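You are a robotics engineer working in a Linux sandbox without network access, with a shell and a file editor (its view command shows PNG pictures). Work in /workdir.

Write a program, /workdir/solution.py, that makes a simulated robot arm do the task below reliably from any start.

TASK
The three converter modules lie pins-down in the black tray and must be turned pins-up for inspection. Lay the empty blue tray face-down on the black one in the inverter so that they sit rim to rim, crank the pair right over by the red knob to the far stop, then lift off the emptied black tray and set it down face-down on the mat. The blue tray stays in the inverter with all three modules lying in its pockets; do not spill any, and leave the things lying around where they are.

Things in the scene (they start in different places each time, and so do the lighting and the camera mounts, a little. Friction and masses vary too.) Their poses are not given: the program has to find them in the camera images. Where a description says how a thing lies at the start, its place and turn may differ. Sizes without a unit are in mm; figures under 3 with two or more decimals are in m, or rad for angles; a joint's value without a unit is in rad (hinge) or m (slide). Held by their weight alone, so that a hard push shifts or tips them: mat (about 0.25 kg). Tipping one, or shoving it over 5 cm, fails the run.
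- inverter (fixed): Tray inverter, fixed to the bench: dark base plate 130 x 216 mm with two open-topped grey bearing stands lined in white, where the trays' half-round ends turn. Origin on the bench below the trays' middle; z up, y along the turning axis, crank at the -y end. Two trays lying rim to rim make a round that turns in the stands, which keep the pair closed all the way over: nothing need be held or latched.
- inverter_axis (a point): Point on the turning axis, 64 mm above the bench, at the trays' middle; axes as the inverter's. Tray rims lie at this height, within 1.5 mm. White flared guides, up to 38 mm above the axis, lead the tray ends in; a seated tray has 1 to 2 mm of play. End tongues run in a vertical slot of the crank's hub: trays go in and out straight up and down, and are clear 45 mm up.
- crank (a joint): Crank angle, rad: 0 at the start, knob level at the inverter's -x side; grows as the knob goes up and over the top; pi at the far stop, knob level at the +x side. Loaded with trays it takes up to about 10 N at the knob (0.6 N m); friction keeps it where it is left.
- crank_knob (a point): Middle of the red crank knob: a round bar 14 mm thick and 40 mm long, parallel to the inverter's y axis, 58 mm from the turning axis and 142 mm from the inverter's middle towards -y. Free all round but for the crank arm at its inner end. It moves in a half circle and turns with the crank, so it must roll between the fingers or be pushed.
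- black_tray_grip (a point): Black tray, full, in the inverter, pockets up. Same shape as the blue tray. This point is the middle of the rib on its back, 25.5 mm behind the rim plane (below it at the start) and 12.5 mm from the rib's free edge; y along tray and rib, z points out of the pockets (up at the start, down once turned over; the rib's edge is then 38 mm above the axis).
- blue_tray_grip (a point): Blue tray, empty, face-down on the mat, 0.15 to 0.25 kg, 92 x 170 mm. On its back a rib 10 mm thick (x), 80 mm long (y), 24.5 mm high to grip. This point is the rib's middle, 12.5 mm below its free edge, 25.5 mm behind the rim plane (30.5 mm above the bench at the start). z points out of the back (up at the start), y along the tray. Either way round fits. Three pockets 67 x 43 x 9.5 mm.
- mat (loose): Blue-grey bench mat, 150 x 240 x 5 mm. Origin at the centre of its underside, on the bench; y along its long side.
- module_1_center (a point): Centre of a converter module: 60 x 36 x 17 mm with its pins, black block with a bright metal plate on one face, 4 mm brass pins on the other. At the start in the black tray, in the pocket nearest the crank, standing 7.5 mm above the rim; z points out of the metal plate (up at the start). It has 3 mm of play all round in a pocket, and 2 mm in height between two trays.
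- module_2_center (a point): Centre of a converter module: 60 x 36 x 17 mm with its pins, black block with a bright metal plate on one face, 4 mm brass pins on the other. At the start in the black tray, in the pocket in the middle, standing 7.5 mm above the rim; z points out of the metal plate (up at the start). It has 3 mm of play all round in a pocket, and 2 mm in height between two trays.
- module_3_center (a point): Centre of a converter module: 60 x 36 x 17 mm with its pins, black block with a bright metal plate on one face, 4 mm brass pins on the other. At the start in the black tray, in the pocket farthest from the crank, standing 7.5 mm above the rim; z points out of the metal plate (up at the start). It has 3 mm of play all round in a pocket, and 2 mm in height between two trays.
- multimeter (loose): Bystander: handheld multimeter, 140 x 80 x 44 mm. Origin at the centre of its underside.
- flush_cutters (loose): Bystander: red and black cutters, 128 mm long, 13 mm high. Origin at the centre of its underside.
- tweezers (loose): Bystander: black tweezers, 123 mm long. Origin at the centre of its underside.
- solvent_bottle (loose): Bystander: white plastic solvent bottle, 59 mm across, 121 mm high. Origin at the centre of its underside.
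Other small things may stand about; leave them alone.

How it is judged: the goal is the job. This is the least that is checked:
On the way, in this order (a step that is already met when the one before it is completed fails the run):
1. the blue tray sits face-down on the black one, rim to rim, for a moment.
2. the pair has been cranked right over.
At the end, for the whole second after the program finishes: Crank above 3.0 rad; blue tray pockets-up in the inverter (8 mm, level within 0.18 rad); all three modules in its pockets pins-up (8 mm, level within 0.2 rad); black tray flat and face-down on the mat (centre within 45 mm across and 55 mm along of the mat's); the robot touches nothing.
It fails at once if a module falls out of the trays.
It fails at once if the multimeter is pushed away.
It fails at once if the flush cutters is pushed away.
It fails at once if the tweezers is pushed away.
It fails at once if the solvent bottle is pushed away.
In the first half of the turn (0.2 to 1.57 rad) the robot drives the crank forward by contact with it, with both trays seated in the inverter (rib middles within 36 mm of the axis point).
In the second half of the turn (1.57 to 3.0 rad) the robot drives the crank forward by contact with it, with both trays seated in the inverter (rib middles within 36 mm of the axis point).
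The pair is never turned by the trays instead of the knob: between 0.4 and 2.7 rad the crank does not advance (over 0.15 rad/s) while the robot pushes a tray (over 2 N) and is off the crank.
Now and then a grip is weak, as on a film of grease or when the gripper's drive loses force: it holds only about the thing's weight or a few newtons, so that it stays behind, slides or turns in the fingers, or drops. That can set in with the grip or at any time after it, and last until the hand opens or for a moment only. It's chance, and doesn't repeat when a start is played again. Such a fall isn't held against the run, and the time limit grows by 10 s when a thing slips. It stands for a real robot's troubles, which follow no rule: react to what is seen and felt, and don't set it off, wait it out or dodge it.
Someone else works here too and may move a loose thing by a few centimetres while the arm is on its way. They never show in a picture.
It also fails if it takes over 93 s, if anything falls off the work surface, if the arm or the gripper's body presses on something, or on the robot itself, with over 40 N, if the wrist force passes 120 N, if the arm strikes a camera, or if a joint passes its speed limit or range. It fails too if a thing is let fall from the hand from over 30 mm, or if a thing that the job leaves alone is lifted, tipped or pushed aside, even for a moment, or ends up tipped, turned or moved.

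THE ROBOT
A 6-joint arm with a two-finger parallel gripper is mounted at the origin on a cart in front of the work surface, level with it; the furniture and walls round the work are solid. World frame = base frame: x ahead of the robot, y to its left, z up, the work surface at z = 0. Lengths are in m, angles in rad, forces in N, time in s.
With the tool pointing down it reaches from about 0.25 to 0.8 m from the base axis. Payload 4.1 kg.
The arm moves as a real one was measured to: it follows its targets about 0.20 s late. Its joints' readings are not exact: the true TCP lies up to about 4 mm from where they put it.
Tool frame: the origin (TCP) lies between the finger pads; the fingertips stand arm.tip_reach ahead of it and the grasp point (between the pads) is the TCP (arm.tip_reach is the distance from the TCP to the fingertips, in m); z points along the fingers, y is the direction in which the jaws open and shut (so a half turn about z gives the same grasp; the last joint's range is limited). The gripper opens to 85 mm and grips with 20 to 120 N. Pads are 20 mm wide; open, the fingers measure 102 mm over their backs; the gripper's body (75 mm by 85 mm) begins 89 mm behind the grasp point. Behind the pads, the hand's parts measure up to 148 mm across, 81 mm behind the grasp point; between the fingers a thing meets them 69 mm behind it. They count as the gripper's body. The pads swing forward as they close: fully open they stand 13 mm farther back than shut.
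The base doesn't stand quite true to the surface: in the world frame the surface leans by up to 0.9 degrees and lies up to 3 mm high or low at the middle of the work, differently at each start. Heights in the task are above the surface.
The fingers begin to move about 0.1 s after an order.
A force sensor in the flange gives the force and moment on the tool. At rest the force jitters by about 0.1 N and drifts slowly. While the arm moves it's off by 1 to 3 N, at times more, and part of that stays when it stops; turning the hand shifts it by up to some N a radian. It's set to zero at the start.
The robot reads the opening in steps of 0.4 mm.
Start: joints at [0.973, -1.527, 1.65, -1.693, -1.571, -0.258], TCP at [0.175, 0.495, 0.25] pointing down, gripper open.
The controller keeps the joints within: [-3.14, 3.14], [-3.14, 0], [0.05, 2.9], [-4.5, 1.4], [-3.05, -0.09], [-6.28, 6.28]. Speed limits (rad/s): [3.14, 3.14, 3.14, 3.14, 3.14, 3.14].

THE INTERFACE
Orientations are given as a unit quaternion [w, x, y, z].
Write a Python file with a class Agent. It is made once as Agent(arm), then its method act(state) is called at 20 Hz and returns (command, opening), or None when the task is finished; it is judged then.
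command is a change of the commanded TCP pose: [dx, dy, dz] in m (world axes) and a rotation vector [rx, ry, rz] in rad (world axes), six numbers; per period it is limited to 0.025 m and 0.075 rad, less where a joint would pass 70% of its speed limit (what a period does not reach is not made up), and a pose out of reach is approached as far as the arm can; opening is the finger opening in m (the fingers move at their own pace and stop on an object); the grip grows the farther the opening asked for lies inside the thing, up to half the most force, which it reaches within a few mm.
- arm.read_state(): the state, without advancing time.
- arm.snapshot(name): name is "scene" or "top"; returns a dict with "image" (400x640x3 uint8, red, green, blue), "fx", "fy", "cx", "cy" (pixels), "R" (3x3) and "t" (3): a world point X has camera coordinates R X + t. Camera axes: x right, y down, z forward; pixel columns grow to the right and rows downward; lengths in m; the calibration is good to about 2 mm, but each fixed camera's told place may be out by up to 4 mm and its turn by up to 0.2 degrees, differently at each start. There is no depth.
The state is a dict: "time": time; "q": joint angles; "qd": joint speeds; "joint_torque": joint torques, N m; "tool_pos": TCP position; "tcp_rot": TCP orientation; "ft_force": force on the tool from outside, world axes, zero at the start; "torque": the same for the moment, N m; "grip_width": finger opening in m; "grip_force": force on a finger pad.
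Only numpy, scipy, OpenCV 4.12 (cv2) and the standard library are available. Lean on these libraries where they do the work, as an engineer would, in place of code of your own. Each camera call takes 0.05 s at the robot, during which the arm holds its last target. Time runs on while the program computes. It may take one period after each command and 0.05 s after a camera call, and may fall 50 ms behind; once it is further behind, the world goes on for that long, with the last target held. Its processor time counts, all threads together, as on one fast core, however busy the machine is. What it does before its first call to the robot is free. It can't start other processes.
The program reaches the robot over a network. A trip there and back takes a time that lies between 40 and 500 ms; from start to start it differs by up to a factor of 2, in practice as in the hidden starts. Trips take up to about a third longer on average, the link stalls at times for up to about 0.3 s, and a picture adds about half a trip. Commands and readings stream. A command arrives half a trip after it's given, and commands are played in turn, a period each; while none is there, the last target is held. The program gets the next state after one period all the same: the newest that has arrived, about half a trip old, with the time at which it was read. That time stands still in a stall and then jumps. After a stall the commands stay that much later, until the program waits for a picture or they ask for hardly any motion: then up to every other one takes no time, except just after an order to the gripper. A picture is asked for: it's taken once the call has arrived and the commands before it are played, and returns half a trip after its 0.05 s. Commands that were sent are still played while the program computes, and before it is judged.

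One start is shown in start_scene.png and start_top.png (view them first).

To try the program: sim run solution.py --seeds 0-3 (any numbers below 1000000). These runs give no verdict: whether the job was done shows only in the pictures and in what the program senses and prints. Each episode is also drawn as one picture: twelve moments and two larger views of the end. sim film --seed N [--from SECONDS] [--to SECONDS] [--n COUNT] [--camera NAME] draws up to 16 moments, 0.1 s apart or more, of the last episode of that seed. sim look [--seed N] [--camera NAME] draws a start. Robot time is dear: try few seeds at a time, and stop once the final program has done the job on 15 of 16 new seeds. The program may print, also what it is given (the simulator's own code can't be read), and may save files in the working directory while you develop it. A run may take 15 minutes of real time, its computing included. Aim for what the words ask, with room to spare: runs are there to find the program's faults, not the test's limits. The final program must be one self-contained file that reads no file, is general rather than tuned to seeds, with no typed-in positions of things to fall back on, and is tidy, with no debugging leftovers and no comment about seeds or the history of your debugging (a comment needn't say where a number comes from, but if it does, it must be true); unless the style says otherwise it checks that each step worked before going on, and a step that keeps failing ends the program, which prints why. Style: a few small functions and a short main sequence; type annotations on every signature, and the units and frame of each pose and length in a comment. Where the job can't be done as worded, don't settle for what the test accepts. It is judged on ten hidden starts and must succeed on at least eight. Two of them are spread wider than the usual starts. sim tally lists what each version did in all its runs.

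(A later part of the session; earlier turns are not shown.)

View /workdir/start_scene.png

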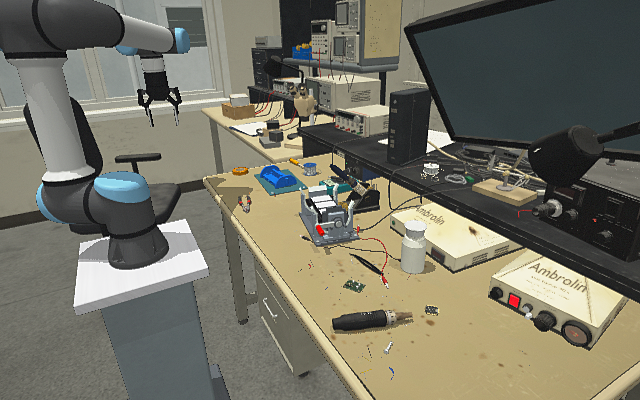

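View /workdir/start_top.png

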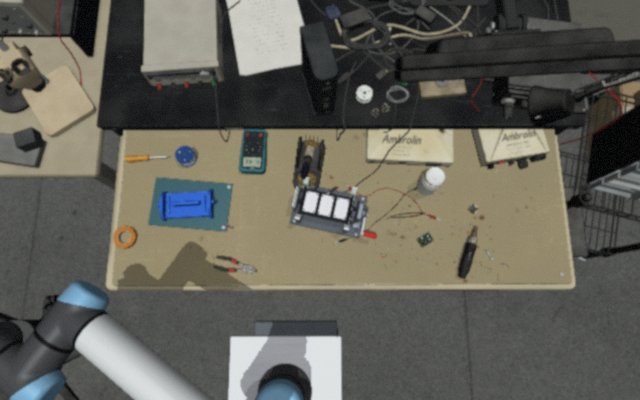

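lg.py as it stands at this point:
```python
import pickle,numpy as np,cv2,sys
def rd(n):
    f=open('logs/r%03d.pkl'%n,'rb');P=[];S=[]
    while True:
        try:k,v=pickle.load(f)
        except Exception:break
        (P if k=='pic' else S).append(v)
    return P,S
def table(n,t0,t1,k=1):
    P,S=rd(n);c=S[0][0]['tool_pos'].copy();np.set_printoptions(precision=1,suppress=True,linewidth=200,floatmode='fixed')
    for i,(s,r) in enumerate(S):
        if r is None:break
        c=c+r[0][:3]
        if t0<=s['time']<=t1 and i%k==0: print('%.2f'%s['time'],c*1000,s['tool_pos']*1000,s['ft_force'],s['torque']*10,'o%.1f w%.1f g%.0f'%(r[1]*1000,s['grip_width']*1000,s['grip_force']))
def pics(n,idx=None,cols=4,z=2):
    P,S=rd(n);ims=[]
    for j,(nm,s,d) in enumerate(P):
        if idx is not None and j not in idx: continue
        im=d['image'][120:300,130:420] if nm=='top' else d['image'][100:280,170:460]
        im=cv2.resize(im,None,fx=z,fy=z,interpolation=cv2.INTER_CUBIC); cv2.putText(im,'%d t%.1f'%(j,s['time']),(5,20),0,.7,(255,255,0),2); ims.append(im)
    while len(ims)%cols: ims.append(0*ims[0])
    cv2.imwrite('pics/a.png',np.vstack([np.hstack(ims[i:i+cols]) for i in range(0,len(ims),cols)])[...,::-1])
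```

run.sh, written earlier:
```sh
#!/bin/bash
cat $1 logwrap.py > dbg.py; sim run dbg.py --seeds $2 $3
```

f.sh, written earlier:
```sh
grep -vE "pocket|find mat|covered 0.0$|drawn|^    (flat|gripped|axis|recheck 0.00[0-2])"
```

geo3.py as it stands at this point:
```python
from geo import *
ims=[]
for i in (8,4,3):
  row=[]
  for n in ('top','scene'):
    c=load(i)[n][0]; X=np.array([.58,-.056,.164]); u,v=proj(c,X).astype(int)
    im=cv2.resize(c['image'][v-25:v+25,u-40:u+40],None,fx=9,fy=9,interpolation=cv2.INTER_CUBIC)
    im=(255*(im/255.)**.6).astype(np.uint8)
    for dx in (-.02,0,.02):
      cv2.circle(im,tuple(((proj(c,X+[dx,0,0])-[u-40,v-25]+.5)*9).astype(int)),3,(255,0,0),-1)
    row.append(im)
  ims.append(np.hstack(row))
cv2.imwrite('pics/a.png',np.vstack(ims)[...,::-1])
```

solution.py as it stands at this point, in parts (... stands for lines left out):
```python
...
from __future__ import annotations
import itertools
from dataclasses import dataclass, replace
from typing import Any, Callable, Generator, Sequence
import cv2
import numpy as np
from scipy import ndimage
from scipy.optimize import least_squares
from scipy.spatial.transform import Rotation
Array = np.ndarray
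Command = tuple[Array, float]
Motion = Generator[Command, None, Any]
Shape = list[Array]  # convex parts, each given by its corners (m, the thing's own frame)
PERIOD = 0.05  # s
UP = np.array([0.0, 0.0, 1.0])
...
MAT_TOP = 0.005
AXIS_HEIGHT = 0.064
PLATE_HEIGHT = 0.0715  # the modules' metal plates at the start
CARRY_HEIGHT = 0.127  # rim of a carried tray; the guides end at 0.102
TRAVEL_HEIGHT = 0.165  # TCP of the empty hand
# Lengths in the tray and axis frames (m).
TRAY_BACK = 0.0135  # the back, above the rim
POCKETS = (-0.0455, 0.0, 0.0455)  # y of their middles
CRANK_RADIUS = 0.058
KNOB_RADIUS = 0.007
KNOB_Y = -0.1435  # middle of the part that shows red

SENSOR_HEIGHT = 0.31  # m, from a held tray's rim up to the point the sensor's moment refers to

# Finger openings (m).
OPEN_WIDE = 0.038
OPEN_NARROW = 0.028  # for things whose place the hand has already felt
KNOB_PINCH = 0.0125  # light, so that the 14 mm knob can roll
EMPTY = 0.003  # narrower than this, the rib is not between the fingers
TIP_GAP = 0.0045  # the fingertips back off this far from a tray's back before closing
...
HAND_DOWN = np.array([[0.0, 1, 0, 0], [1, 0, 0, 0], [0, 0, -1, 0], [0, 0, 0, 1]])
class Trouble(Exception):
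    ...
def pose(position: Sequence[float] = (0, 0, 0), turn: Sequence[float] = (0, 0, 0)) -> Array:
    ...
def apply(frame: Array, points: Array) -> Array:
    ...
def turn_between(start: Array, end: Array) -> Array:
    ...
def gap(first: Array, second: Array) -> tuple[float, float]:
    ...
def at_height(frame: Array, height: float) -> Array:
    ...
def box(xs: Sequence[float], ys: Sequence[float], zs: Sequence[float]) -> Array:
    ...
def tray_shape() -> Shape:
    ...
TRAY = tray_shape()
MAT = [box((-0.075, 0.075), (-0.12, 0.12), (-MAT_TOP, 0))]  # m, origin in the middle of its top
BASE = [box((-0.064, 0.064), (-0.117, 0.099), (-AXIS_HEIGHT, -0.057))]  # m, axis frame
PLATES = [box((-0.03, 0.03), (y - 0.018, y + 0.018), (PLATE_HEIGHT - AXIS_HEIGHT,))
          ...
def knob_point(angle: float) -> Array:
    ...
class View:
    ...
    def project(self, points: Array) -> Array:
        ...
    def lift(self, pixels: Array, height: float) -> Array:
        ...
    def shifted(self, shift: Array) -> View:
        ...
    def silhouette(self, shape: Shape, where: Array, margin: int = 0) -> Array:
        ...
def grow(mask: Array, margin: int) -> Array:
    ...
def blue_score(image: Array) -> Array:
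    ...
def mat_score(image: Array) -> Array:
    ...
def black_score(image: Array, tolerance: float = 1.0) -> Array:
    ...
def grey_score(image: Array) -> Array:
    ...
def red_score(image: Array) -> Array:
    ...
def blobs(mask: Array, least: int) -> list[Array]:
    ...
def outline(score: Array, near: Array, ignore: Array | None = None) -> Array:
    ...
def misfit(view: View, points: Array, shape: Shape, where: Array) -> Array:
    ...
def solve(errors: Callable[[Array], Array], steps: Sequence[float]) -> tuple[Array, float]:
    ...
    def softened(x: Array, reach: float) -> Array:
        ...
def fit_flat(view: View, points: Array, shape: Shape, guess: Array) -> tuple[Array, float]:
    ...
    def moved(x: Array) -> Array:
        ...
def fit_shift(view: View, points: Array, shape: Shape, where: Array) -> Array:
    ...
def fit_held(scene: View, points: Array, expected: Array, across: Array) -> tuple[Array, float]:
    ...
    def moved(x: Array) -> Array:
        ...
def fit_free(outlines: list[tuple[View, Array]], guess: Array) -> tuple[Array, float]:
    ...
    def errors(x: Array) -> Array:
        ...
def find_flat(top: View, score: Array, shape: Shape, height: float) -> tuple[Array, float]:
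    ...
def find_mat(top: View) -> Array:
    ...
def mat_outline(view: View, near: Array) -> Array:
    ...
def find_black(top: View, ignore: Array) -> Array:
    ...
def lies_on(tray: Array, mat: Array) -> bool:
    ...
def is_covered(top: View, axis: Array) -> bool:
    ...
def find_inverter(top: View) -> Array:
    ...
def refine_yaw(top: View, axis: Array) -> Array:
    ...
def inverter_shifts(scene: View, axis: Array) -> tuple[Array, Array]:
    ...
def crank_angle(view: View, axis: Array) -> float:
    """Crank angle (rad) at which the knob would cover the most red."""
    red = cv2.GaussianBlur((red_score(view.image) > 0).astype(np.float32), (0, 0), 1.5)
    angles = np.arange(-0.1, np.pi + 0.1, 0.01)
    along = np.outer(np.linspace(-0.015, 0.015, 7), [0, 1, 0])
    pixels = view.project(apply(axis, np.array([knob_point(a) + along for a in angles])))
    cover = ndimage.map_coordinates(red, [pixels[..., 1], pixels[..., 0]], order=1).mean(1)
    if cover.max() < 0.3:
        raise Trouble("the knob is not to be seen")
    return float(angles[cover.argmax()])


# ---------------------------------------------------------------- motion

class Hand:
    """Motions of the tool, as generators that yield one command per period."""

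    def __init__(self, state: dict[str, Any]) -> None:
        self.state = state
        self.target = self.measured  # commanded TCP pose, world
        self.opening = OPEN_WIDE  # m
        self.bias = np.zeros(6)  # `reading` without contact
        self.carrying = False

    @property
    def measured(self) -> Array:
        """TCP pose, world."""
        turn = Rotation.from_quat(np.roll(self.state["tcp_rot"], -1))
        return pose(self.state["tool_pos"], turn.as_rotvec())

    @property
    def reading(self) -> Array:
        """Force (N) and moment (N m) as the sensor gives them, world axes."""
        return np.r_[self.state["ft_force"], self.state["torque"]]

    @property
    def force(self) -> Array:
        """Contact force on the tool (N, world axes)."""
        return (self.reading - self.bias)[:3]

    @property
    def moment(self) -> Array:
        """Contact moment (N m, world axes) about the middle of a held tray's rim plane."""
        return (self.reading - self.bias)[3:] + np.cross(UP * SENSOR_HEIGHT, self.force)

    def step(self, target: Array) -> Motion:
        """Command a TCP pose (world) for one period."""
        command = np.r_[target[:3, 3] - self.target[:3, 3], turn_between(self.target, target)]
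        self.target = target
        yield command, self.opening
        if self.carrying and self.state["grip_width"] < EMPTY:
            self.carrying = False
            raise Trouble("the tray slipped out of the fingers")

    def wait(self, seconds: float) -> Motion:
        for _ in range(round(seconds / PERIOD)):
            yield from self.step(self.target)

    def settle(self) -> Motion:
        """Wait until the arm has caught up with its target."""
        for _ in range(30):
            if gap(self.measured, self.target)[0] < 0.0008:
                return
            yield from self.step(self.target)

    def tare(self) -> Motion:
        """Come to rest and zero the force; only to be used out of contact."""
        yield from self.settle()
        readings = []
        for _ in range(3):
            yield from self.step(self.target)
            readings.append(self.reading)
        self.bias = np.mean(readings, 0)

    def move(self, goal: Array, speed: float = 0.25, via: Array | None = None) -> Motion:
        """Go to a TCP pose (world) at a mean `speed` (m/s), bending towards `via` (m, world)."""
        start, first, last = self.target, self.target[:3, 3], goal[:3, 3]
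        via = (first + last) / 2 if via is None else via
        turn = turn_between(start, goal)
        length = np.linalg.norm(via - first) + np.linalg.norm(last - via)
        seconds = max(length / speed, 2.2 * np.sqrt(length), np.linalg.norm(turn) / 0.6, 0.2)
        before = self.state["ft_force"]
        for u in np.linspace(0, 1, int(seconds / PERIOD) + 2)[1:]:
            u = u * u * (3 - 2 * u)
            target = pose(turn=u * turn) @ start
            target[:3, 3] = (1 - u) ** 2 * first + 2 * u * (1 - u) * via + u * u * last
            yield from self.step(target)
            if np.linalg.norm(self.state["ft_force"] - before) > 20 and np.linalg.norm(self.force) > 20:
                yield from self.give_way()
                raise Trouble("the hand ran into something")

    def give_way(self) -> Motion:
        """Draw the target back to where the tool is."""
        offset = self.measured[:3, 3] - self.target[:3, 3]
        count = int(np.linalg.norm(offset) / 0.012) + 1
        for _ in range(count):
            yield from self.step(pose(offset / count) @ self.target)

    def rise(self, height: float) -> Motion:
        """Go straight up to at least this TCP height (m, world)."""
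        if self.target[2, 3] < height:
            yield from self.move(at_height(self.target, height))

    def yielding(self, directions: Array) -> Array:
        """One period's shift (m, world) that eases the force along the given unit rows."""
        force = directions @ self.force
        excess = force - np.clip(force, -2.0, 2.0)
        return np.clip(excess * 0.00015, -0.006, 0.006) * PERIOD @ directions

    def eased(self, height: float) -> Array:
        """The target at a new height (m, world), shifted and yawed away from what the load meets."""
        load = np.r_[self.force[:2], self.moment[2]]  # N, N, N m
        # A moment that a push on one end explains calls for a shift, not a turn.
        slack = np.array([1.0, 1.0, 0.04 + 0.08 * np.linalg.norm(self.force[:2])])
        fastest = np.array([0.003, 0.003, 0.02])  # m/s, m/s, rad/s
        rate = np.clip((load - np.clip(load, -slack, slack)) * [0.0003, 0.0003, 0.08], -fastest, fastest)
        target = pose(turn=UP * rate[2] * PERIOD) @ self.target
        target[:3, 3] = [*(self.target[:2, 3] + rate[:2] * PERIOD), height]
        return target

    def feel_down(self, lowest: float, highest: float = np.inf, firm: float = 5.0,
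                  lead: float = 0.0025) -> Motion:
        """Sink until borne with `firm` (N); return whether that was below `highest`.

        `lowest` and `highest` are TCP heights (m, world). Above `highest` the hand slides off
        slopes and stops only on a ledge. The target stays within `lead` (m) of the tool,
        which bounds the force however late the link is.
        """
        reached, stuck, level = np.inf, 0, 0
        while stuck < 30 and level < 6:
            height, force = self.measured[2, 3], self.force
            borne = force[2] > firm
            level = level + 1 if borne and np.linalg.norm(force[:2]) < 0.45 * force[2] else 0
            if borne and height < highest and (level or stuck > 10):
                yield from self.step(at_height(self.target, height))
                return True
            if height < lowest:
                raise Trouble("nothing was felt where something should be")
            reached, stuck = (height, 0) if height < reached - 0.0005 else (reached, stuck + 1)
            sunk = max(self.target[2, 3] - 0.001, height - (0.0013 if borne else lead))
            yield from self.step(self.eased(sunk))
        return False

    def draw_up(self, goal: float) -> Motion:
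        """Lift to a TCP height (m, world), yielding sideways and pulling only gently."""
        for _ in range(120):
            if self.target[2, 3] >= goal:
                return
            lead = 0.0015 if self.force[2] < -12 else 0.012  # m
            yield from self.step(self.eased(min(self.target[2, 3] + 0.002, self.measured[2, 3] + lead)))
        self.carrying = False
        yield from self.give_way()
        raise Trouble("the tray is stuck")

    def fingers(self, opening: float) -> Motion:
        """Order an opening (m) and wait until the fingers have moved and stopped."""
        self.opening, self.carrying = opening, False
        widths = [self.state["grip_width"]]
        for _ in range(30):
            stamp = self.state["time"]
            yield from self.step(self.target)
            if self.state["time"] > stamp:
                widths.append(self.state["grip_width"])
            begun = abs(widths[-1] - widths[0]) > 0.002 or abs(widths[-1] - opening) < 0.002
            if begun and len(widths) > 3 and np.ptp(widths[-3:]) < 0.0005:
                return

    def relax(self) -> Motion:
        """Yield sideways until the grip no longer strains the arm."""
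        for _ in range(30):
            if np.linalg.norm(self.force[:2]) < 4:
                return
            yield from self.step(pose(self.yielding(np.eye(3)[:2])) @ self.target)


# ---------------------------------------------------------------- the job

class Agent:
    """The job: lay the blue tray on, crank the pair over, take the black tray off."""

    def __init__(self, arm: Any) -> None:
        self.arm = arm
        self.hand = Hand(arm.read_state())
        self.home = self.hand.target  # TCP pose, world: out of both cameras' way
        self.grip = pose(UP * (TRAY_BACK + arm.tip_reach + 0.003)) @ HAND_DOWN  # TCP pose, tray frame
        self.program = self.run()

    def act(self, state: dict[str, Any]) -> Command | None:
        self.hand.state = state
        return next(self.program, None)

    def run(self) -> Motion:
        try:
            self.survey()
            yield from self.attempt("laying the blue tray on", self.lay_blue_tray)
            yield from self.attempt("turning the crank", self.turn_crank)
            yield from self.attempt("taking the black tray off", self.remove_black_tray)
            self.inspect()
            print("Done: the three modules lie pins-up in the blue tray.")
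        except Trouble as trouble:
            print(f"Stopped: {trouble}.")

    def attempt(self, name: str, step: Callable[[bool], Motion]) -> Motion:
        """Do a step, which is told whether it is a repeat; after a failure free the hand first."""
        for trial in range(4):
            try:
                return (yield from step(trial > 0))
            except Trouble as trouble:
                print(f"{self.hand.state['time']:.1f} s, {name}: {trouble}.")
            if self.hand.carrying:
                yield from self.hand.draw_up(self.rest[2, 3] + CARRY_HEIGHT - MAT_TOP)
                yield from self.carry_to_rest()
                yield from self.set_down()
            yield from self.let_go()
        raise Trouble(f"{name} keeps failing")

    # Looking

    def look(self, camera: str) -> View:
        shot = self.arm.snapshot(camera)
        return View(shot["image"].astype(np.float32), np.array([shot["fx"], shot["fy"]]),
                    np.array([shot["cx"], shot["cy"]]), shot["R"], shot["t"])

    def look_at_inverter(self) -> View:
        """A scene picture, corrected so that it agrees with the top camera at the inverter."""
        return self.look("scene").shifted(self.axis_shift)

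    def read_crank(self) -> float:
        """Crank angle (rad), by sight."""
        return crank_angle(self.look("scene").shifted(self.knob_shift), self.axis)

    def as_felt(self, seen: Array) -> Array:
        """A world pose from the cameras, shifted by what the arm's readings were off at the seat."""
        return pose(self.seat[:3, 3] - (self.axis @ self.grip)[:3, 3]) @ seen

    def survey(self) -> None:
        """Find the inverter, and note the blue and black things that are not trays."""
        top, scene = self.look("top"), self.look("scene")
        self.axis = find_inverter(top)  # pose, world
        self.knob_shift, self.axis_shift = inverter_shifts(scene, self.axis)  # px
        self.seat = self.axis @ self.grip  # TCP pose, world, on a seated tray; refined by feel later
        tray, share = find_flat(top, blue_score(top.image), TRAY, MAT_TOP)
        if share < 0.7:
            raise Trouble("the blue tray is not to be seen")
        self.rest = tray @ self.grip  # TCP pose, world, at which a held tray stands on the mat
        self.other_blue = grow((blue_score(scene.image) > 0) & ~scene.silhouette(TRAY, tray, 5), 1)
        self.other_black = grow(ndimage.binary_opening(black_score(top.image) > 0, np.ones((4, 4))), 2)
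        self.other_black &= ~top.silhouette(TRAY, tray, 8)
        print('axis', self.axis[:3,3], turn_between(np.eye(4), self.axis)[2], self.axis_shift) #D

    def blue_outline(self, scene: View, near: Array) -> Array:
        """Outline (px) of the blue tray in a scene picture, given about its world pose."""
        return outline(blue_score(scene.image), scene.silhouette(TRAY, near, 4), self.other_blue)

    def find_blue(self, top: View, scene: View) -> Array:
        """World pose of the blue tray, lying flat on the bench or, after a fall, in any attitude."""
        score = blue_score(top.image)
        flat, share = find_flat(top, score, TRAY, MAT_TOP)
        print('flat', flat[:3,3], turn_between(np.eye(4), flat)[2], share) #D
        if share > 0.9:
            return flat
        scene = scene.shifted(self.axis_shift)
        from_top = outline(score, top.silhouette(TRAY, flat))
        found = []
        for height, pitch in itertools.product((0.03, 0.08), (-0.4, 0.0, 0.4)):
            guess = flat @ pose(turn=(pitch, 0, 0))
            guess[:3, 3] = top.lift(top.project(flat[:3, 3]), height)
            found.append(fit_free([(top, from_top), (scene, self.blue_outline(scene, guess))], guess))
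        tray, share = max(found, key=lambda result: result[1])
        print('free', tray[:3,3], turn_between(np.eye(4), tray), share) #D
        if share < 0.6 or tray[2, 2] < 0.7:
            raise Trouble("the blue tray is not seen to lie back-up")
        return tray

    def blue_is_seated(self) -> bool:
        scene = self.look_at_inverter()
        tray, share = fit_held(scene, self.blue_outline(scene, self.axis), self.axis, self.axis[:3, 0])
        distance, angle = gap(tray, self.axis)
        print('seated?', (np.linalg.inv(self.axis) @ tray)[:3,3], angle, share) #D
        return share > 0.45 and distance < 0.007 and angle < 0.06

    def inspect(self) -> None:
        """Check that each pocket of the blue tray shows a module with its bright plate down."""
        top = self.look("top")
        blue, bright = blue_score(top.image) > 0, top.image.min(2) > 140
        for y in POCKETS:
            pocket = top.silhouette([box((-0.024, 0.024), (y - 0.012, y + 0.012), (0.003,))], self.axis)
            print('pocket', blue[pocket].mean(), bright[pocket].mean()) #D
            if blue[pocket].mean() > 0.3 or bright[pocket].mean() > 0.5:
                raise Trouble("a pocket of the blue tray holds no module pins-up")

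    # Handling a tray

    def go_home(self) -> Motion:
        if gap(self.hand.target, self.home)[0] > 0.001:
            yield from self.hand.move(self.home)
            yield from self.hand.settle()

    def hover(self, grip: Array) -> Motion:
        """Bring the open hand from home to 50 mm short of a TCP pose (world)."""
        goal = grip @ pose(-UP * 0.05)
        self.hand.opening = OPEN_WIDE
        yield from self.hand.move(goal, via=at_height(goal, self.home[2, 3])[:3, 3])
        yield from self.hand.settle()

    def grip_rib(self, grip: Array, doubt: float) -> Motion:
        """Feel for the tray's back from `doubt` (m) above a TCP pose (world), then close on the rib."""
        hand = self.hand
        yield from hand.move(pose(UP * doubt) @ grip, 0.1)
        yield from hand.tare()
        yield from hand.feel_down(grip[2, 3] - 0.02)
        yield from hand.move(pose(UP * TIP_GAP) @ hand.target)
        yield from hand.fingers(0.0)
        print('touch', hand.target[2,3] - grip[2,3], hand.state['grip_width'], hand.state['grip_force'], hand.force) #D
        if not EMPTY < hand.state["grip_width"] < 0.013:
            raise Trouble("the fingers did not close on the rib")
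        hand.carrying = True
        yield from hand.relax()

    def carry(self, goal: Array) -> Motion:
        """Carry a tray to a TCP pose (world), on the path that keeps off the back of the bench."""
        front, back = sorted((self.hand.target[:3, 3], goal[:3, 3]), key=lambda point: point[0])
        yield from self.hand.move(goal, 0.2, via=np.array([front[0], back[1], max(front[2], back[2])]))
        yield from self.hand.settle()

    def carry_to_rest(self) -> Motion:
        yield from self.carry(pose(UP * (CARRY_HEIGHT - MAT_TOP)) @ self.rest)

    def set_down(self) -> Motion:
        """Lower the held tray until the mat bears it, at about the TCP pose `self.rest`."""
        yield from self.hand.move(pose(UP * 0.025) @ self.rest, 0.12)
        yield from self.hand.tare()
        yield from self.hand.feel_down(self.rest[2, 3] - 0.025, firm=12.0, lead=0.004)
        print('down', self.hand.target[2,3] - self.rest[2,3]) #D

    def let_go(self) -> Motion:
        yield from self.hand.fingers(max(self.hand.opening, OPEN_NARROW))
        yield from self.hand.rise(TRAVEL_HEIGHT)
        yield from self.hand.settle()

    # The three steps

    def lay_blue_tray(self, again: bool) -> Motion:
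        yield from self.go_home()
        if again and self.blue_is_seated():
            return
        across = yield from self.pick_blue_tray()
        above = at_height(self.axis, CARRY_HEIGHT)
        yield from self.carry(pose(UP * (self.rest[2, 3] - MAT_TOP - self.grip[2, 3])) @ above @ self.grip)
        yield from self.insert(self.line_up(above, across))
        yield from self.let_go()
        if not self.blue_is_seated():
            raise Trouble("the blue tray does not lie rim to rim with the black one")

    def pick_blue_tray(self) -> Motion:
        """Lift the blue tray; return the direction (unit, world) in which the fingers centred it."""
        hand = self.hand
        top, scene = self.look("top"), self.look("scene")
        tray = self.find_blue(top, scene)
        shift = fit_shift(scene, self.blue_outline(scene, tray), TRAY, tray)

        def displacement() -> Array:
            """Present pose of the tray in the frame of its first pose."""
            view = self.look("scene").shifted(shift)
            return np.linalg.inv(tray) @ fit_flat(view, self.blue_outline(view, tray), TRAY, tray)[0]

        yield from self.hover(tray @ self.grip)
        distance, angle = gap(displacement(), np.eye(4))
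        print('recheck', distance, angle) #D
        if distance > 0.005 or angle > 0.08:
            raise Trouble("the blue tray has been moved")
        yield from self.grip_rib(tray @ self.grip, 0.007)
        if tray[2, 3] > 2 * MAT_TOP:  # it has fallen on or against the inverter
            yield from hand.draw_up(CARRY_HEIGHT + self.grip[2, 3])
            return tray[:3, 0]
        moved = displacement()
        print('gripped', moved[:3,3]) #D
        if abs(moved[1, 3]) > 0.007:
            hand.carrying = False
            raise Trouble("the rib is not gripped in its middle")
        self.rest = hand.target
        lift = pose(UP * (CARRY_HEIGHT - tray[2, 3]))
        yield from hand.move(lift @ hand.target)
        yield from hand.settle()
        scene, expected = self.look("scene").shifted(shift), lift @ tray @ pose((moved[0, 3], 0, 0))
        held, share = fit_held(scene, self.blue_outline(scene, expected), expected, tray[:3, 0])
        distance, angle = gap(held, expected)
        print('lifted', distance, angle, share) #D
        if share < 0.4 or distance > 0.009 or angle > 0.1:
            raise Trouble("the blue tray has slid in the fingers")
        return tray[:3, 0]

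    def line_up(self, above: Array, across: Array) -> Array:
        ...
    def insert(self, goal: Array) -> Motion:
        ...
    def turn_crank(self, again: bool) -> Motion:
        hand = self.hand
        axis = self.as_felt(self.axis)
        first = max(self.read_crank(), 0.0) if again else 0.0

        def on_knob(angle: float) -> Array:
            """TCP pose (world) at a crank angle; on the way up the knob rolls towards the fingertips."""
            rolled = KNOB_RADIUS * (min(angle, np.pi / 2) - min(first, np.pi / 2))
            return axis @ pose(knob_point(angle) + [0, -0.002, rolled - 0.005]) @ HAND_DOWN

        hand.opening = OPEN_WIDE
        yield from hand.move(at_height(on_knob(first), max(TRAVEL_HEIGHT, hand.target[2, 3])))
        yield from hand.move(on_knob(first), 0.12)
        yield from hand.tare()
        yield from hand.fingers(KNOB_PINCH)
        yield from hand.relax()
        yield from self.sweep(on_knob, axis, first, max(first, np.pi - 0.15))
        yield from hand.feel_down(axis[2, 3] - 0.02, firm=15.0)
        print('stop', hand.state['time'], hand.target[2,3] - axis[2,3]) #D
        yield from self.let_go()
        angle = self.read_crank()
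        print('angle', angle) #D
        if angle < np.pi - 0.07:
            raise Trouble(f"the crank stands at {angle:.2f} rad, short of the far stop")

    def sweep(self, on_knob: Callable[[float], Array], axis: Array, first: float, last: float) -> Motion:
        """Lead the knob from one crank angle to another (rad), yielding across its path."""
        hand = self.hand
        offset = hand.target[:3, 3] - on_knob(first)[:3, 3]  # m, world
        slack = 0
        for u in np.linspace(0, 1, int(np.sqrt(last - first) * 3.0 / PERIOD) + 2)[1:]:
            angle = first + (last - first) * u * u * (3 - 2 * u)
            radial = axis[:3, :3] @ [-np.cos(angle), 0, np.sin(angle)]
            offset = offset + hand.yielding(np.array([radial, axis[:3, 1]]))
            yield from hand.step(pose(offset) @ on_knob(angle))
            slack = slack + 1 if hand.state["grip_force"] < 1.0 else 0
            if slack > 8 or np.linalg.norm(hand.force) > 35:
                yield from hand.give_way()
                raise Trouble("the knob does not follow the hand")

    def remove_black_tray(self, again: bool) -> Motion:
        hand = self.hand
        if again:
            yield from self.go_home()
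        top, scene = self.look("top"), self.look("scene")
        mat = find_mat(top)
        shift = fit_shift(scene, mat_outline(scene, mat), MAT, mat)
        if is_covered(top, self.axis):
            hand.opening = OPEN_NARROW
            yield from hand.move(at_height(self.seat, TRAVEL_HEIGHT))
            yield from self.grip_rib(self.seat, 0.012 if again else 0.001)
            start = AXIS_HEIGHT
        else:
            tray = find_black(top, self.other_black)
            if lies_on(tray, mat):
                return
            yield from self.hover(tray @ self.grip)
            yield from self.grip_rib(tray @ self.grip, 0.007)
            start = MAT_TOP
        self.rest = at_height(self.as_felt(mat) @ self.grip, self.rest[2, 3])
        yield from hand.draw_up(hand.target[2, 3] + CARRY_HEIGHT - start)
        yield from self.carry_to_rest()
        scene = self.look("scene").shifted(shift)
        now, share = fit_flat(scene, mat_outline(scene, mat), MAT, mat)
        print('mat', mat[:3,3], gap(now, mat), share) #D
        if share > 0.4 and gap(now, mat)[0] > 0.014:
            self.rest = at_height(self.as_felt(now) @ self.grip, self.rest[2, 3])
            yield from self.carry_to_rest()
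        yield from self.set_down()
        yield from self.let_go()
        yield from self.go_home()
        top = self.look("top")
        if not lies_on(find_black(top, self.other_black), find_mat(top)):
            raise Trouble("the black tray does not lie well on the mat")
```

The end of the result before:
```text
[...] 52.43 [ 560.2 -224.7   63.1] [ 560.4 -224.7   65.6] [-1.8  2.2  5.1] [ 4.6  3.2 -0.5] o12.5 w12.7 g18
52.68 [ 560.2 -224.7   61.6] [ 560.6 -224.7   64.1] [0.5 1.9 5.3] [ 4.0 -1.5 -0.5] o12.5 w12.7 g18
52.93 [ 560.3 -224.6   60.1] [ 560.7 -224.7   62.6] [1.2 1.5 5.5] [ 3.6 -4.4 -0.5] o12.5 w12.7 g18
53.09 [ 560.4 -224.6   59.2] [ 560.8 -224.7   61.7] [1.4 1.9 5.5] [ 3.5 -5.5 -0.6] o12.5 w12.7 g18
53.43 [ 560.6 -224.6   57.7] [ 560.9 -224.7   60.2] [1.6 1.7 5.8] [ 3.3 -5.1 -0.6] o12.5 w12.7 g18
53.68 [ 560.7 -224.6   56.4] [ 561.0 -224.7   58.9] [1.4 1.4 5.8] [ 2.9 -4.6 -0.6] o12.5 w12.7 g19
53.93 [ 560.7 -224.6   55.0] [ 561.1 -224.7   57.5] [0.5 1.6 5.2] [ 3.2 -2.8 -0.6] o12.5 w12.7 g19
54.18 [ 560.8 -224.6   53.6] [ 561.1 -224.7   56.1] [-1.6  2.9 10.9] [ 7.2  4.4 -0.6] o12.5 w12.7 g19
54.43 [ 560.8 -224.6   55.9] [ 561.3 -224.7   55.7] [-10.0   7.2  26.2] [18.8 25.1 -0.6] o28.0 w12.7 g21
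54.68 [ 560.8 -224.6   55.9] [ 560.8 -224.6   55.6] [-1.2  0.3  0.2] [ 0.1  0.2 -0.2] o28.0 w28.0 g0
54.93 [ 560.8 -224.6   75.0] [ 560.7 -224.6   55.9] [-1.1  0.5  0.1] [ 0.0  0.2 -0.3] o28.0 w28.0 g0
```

```bash
cd /workdir; python3 - <<'E'
s=open('solution.py').read()
def rep(a,b):
    global s
    assert s.count(a)==1,(s.count(a),a)
    s=s.replace(a,b)
def between(a,b,new):
    global s
    i=s.index(a);j=s.index(b,i);s=s[:i]+new+s[j:]
rep('''        before = self.state["ft_force"]
''','''        limit = np.linalg.norm(self.force) + 18  # N
''')
rep('''if np.linalg.norm(self.state["ft_force"] - before) > 20 and np.linalg.norm(self.force) > 20:''','''if np.linalg.norm(self.force) > limit:''')
rep('''    def relax(''','''    def firmly(self, motion: Motion) -> Motion:
        """Carry out a motion, but break it off if the grip on the tray goes weak."""
        for command in motion:
            yield command
            if self.state["grip_force"] < 35 and self.state["grip_width"] > EMPTY:
                raise Trouble("the grip has gone weak")

    def relax(''')
between("    def attempt(","    # Looking",'''    def attempt(self, name: str, step: Callable[[bool], Motion]) -> Motion:
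        """Do a step, which is told whether it is a repeat; before a repeat, free the hand."""
        for trial in range(5):
            try:
                if trial:
                    yield from self.free_hand()
                return (yield from step(trial > 0))
            except Trouble as trouble:
                print(f"{self.hand.state['time']:.1f} s, {name}: {trouble}.")
        raise Trouble(f"{name} keeps failing")

''')
rep('''    # The three steps''','''    def free_hand(self) -> Motion:
        """Put a tray that is still held down at `self.rest`, open the fingers and rise."""
        hand = self.hand
        if hand.carrying:
            if np.linalg.norm((hand.target - self.rest)[:2, 3]) > 0.01:
                yield from hand.draw_up(CARRY_HEIGHT + self.grip[2, 3])
                yield from self.carry_to_rest()
            yield from self.set_down()
        yield from self.let_go()

    # The three steps''')
rep('''        yield from self.carry(pose(UP * (CARRY_HEIGHT - MAT_TOP)) @ self.rest)''','''        yield from self.carry(at_height(self.rest, self.hand.target[2, 3]))''')
rep('''        yield from self.hand.move(pose(UP * 0.025) @ self.rest, 0.12)
''','''        yield from self.hand.move(at_height(self.rest, min(self.hand.target[2, 3], self.rest[2, 3] + 0.025)), 0.12)
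''')
rep('''        yield from hand.move(lift @ hand.target)
        yield from hand.settle()
''','''        yield from hand.firmly(hand.move(lift @ hand.target))
        yield from hand.firmly(hand.settle())
''')
between("        self.rest = at_height(self.as_felt(mat)","        scene = self.look(\"scene\").shifted(shift)\n        now",'''        self.rest = hand.target
        yield from hand.firmly(hand.draw_up(hand.target[2, 3] + CARRY_HEIGHT - start))
        yield from hand.firmly(hand.settle())
        self.rest = at_height(self.as_felt(mat) @ self.grip, self.mat_grip_height)
        yield from self.carry_to_rest()
''')
rep('''        self.rest = hand.target
        lift =''','''        self.rest, self.mat_grip_height = hand.target, hand.target[2, 3]
        lift =''')
rep('''        self.other_blue =''','''        self.mat_grip_height = self.rest[2, 3]  # m, world: TCP on a tray that stands on the mat
        self.other_blue =''')
rep("TCP pose, world, at which a held tray stands on the mat","TCP pose, world, at which a held tray can be put down")
rep("pose(UP * (self.rest[2, 3] - MAT_TOP - self.grip[2, 3])) @ above @ self.grip","at_height(above @ self.grip, self.mat_grip_height + CARRY_HEIGHT - MAT_TOP)")
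rep('''slack = slack + 1 if hand.state["grip_force"] < 1.0 else 0
            if slack > 8 or np.linalg.norm(hand.force) > 35:''','''slack = slack + 1 if hand.state["grip_force"] < 6 else 0
            if slack > 1 or np.linalg.norm(hand.force) > 26:''')
rep('''if again else 0.0
''','''if again else 0.0
        if first > CRANKED:
            return
''')
rep("if angle < np.pi - 0.07:","if angle < CRANKED:")
rep("SENSOR_HEIGHT = ","CRANKED = np.pi - 0.07  # rad: a crank seen beyond this is at the far stop\nSENSOR_HEIGHT = ")
open('solution.py','w').write(s)
E
cat > chk.py <<'E'
from lg import *
import sys
ims=[]
for n in map(int,sys.argv[1:]):
    T=[d['image'][115:300,100:510] for nm,s,d in rd(n)[0] if nm=='top'];a,b=T[0].astype(np.float32),T[-1].astype(np.float32)
    d=np.clip(abs(cv2.GaussianBlur(a-b,(0,0),.8))*4,0,255)
    im=np.hstack([b,d]).astype(np.uint8).copy();cv2.putText(im,str(n),(5,20),0,.7,(255,255,0),2);ims.append(im)
if len(ims)%2: ims.append(0*ims[0])
cv2.imwrite('pics/a.png',np.vstack([np.hstack(ims[i:i+2]) for i in range(0,len(ims),2)])[...,::-1])
E
./run.sh solution.py 40-47 | bash f.sh; python3 chk.py $(seq 21 28)
```

View /workdir/pics/a.png

```text
seed 40: ran (47.74 s, 0.25 s of it while the program computed)
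  peaks (forces smoothed over 0.04 s; joint_speed as a share of its limit): {'wrist_N': 39.21, 'joint_speed': 0.34}
  printed:
    LOG logs/r023.pkl
    yaw -0.0002844302538829967 0.8594377510040161
    touch 0.0005512002261327323 0.005984 62.65864427725319 [ 0.5792 -0.8006  2.6892]
    lifted 0.0030299381217620547 0.025670418430152036 0.7272727272727273
    held [-0.0015 -0.0012 -0.0002] 0.03743396932724635 0.6391304347826087
    seat [0.     0.0024 0.0004] 6.633096278092045e-18 16.2583
    seated? [ 0.0005 -0.0006  0.0024] 0.02042672625958346 0.6887755102040817
    stop 28.375 0.004744644695430469
    angle 3.169999999999998
    touch 0.0010127864370887002 0.0056099999999999995 62.1611753887737 [ 0.306  -0.4018 -1.4782]
    mat [0.4754 0.1533 0.005 ] (0.0021791408146238905, 0.011859893570954799) 0.5307692307692308
    down 0.0005200517746572625
    find black [0.4764 0.1527 0.005 ] 0.9759615384615384
    Done: the three modules lie pins-up in the blue tray.
seed 41: ran (1.77 s)
  peaks (forces smoothed over 0.04 s; joint_speed as a share of its limit): {'wrist_N': 0.02, 'joint_speed': 0.0}
  printed:
    LOG logs/r022.pkl
    Stopped: the inverter with its three modules is not to be seen.
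seed 42: ran (47.07 s, 0.23 s of it while the program computed)
  peaks (forces smoothed over 0.04 s; joint_speed as a share of its limit): {'wrist_N': 35.66, 'joint_speed': 0.33}
  printed:
    LOG logs/r024.pkl
    yaw -0.0026687853892940474 0.9421052631578948
    touch 0.005179304121049923 0.005984 62.454657051712275 [0.2844 0.0637 0.5036]
    lifted 0.00038023861598072896 0.0007815882574931266 0.72
    held [ 0.0066 -0.0008  0.0032] 0.008257774455143477 0.7880434782608695
    seat [ 0.0003  0.0025 -0.001 ] -2.296329246366495e-20 15.0167
    seated? [ 0.0003  0.0001 -0.0004] 0.0032009753930469743 0.6683673469387755
    stop 28.4667 0.0021740412093882167
    angle 3.149999999999998
    touch 0.0013345370599821132 0.0056099999999999995 62.10832214914262 [ 0.2749  0.2033 -1.4732]
    mat [0.452  0.2848 0.005 ] (0.0032931311699373024, 0.01077540133198909) 0.7180851063829787
    down 0.0013060118106818647
    find black [0.4493 0.2882 0.005 ] 0.995
    Done: the three modules lie pins-up in the blue tray.
seed 43: ran (49.44 s, 0.28 s of it while the program computed)
  peaks (forces smoothed over 0.04 s; joint_speed as a share of its limit): {'wrist_N': 39.93, 'joint_speed': 0.35}
  printed:
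    LOG logs/r021.pkl
    yaw 0.00033056528096778534 0.8952380952380953
    touch -1.85032791543277e-05 0.005984 62.37851188873947 [ 0.6308 -0.0899 -0.0205]
    lifted 0.00152807653617357 0.01860354038981768 0.7535211267605634
    held [ 0.0052 -0.0004 -0.0005] 0.01988746270683464 0.7142857142857143
    seat [ 0.0004  0.0025 -0.0004] -1.1834669093846618e-05 17.0333
    seated? [ 0.0009 -0.     -0.0003] 0.0016853434587585526 0.6428571428571429
    stop 29.45 0.0031386831395728426
    angle 3.1599999999999984
    touch 0.0014891867491270416 0.0056099999999999995 62.12449508719146 [ 1.8616 -0.3803 -2.3804]
    mat [0.4171 0.2586 0.005 ] (0.007695064309336692, 0.011110214184934646) 0.47039473684210525
    down 0.0010380498848889946
    find black [0.4139 0.2627 0.005 ] 1.0
    Done: the three modules lie pins-up in the blue tray.
seed 44: ran (52.93 s, 0.27 s of it while the program computed)
  peaks (forces smoothed over 0.04 s; joint_speed as a share of its limit): {'wrist_N': 36.23, 'joint_speed': 0.32}
  printed:
    LOG logs/r025.pkl
    yaw -0.010246599098038022 0.9959183673469387
    touch -0.006229873987343801 0.005984 62.440430712886155 [0.9    0.0341 0.0068]
    lifted 0.0013707837679643202 0.027456389913883186 0.6933333333333334
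    held [ 0.0066 -0.0032 -0.0012] 0.0266062427706305 0.7924528301886793
    seat [-0.0001  0.0022  0.005 ] -3.061320211368577e-19 18.575
    seated? [ 0.0015 -0.0003  0.0002] 0.010313143386147772 0.6682242990654206
    stop 31.4167 0.0029538478946044416
    angle 3.1199999999999983
    touch -0.0018329955789424535 0.0056099999999999995 62.02872198075056 [ 0.6297 -0.7024 -1.6857]
    mat [0.4685 0.2924 0.005 ] (0.003246753655602239, 0.005517633125133439) 0.7926829268292683
    down 0.0008772909448153676
    find black [0.4651 0.2897 0.005 ] 0.8157894736842105
    Done: the three modules lie pins-up in the blue tray.
seed 45: ran (46.99 s, 0.23 s of it while the program computed)
  peaks (forces smoothed over 0.04 s; joint_speed as a share of its limit): {'wrist_N': 36.36, 'joint_speed': 0.34}
  printed:
    LOG logs/r027.pkl
    yaw 0.0012088298448878771 0.9317073170731708
    touch 0.002261153671593845 0.005984 62.46567791327834 [1.0468 0.3514 0.5519]
    lifted 0.0012098270356782808 0.019008472321270346 0.74
    held [ 0.0083 -0.0016  0.0025] 0.00943385925273901 0.8162162162162162
    seat [-0.      0.0025  0.0005] 0.0 15.6833
    seated? [0.0003 0.     0.0002] 0.0010374227656291168 0.634020618556701
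    stop 27.7417 0.0031438703177762845
    angle 3.1399999999999983
    touch 0.0012486136540428988 0.0056099999999999995 62.15323086013086 [ 0.3584 -0.3687 -1.2786]
    mat [0.4837 0.2018 0.005 ] (0.0035471614730229694, 0.0008374799213675017) 0.8055555555555556
    down 0.0007931774247976753
    find black [0.4831 0.2033 0.005 ] 0.8192307692307692
    Done: the three modules lie pins-up in the blue tray.
seed 46: ran (51.29 s, 0.24 s of it while the program computed)
  peaks (forces smoothed over 0.04 s; joint_speed as a share of its limit): {'wrist_N': 37.8, 'joint_speed': 0.31}
  printed:
    LOG logs/r026.pkl
    yaw 0.0006714606778035629 0.9518072289156626
    touch -0.004572786930235551 0.005984 62.398552894592285 [ 0.073  -0.2363  0.2745]
    lifted 0.0013189436550672927 0.03169346991092312 0.6645569620253164
    held [ 0.0047 -0.0018 -0.002 ] 0.035688298187166075 0.7087378640776699
    seat [-0.      0.0025  0.0002] -3.4694469519536134e-18 17.625
    seated? [ 0.0003 -0.0002  0.0013] 0.00661291574037591 0.6534653465346535
    stop 30.9417 0.003916098564296658
    angle 3.149999999999998
    touch 0.0012549162072858638 0.0056099999999999995 62.1573591188087 [ 0.4005 -0.2079 -1.6531]
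    mat [0.4184 0.246  0.005 ] (0.0018901061226370556, 0.0014303366753892985) 0.7470588235294118
    down 0.001074136098600402
    find black [0.4179 0.2474 0.005 ] 0.806930693069307
    Done: the three modules lie pins-up in the blue tray.
seed 47: ran (63.78 s, 0.27 s of it while the program computed)
  peaks (forces smoothed over 0.04 s; joint_speed as a share of its limit): {'wrist_N': 34.35, 'joint_speed': 0.37}
  printed:
    LOG logs/r028.pkl
    yaw 0.0004650865124523259 0.9535864978902954
    touch -0.003167737720946452 0.005984 62.46795100159943 [1.0877 0.4359 0.5339]
    8.0 s, laying the blue tray on: the grip has gone weak.
    down -0.0031287598313132978
    seated? [0. 0. 0.] 0.0 0.0
    recheck 7.151694910147864e-05 0.0010876840628378389
    touch -0.003159259584011545 0.005984 62.465332858264446 [0.6687 0.0882 0.2661]
    lifted 0.001337363424001104 0.01186674381152784 0.7894736842105263
    held [0.0053 0.002  0.0003] 0.010800967955173064 0.6710526315789473
    seat [-0.      0.0025  0.0003] 0.0 30.675
    seated? [ 0.0005 -0.0002  0.0012] 0.007852328955808046 0.7128712871287128
    stop 43.1667 0.004780912790063957
    angle 3.1599999999999984
    touch 0.0013121317299103624 0.0056099999999999995 62.131779667361684 [ 0.4313  0.0945 -1.906 ]
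    mat [0.5257 0.2281 0.005 ] (0.005968038214966511, 0.006450631825571236) 0.8061224489795918
    down 0.0009763595130523814
    find black [0.5275 0.2333 0.005 ] 0.5925925925925926
    Done: the three modules lie pins-up in the blue tray.
8 run
```

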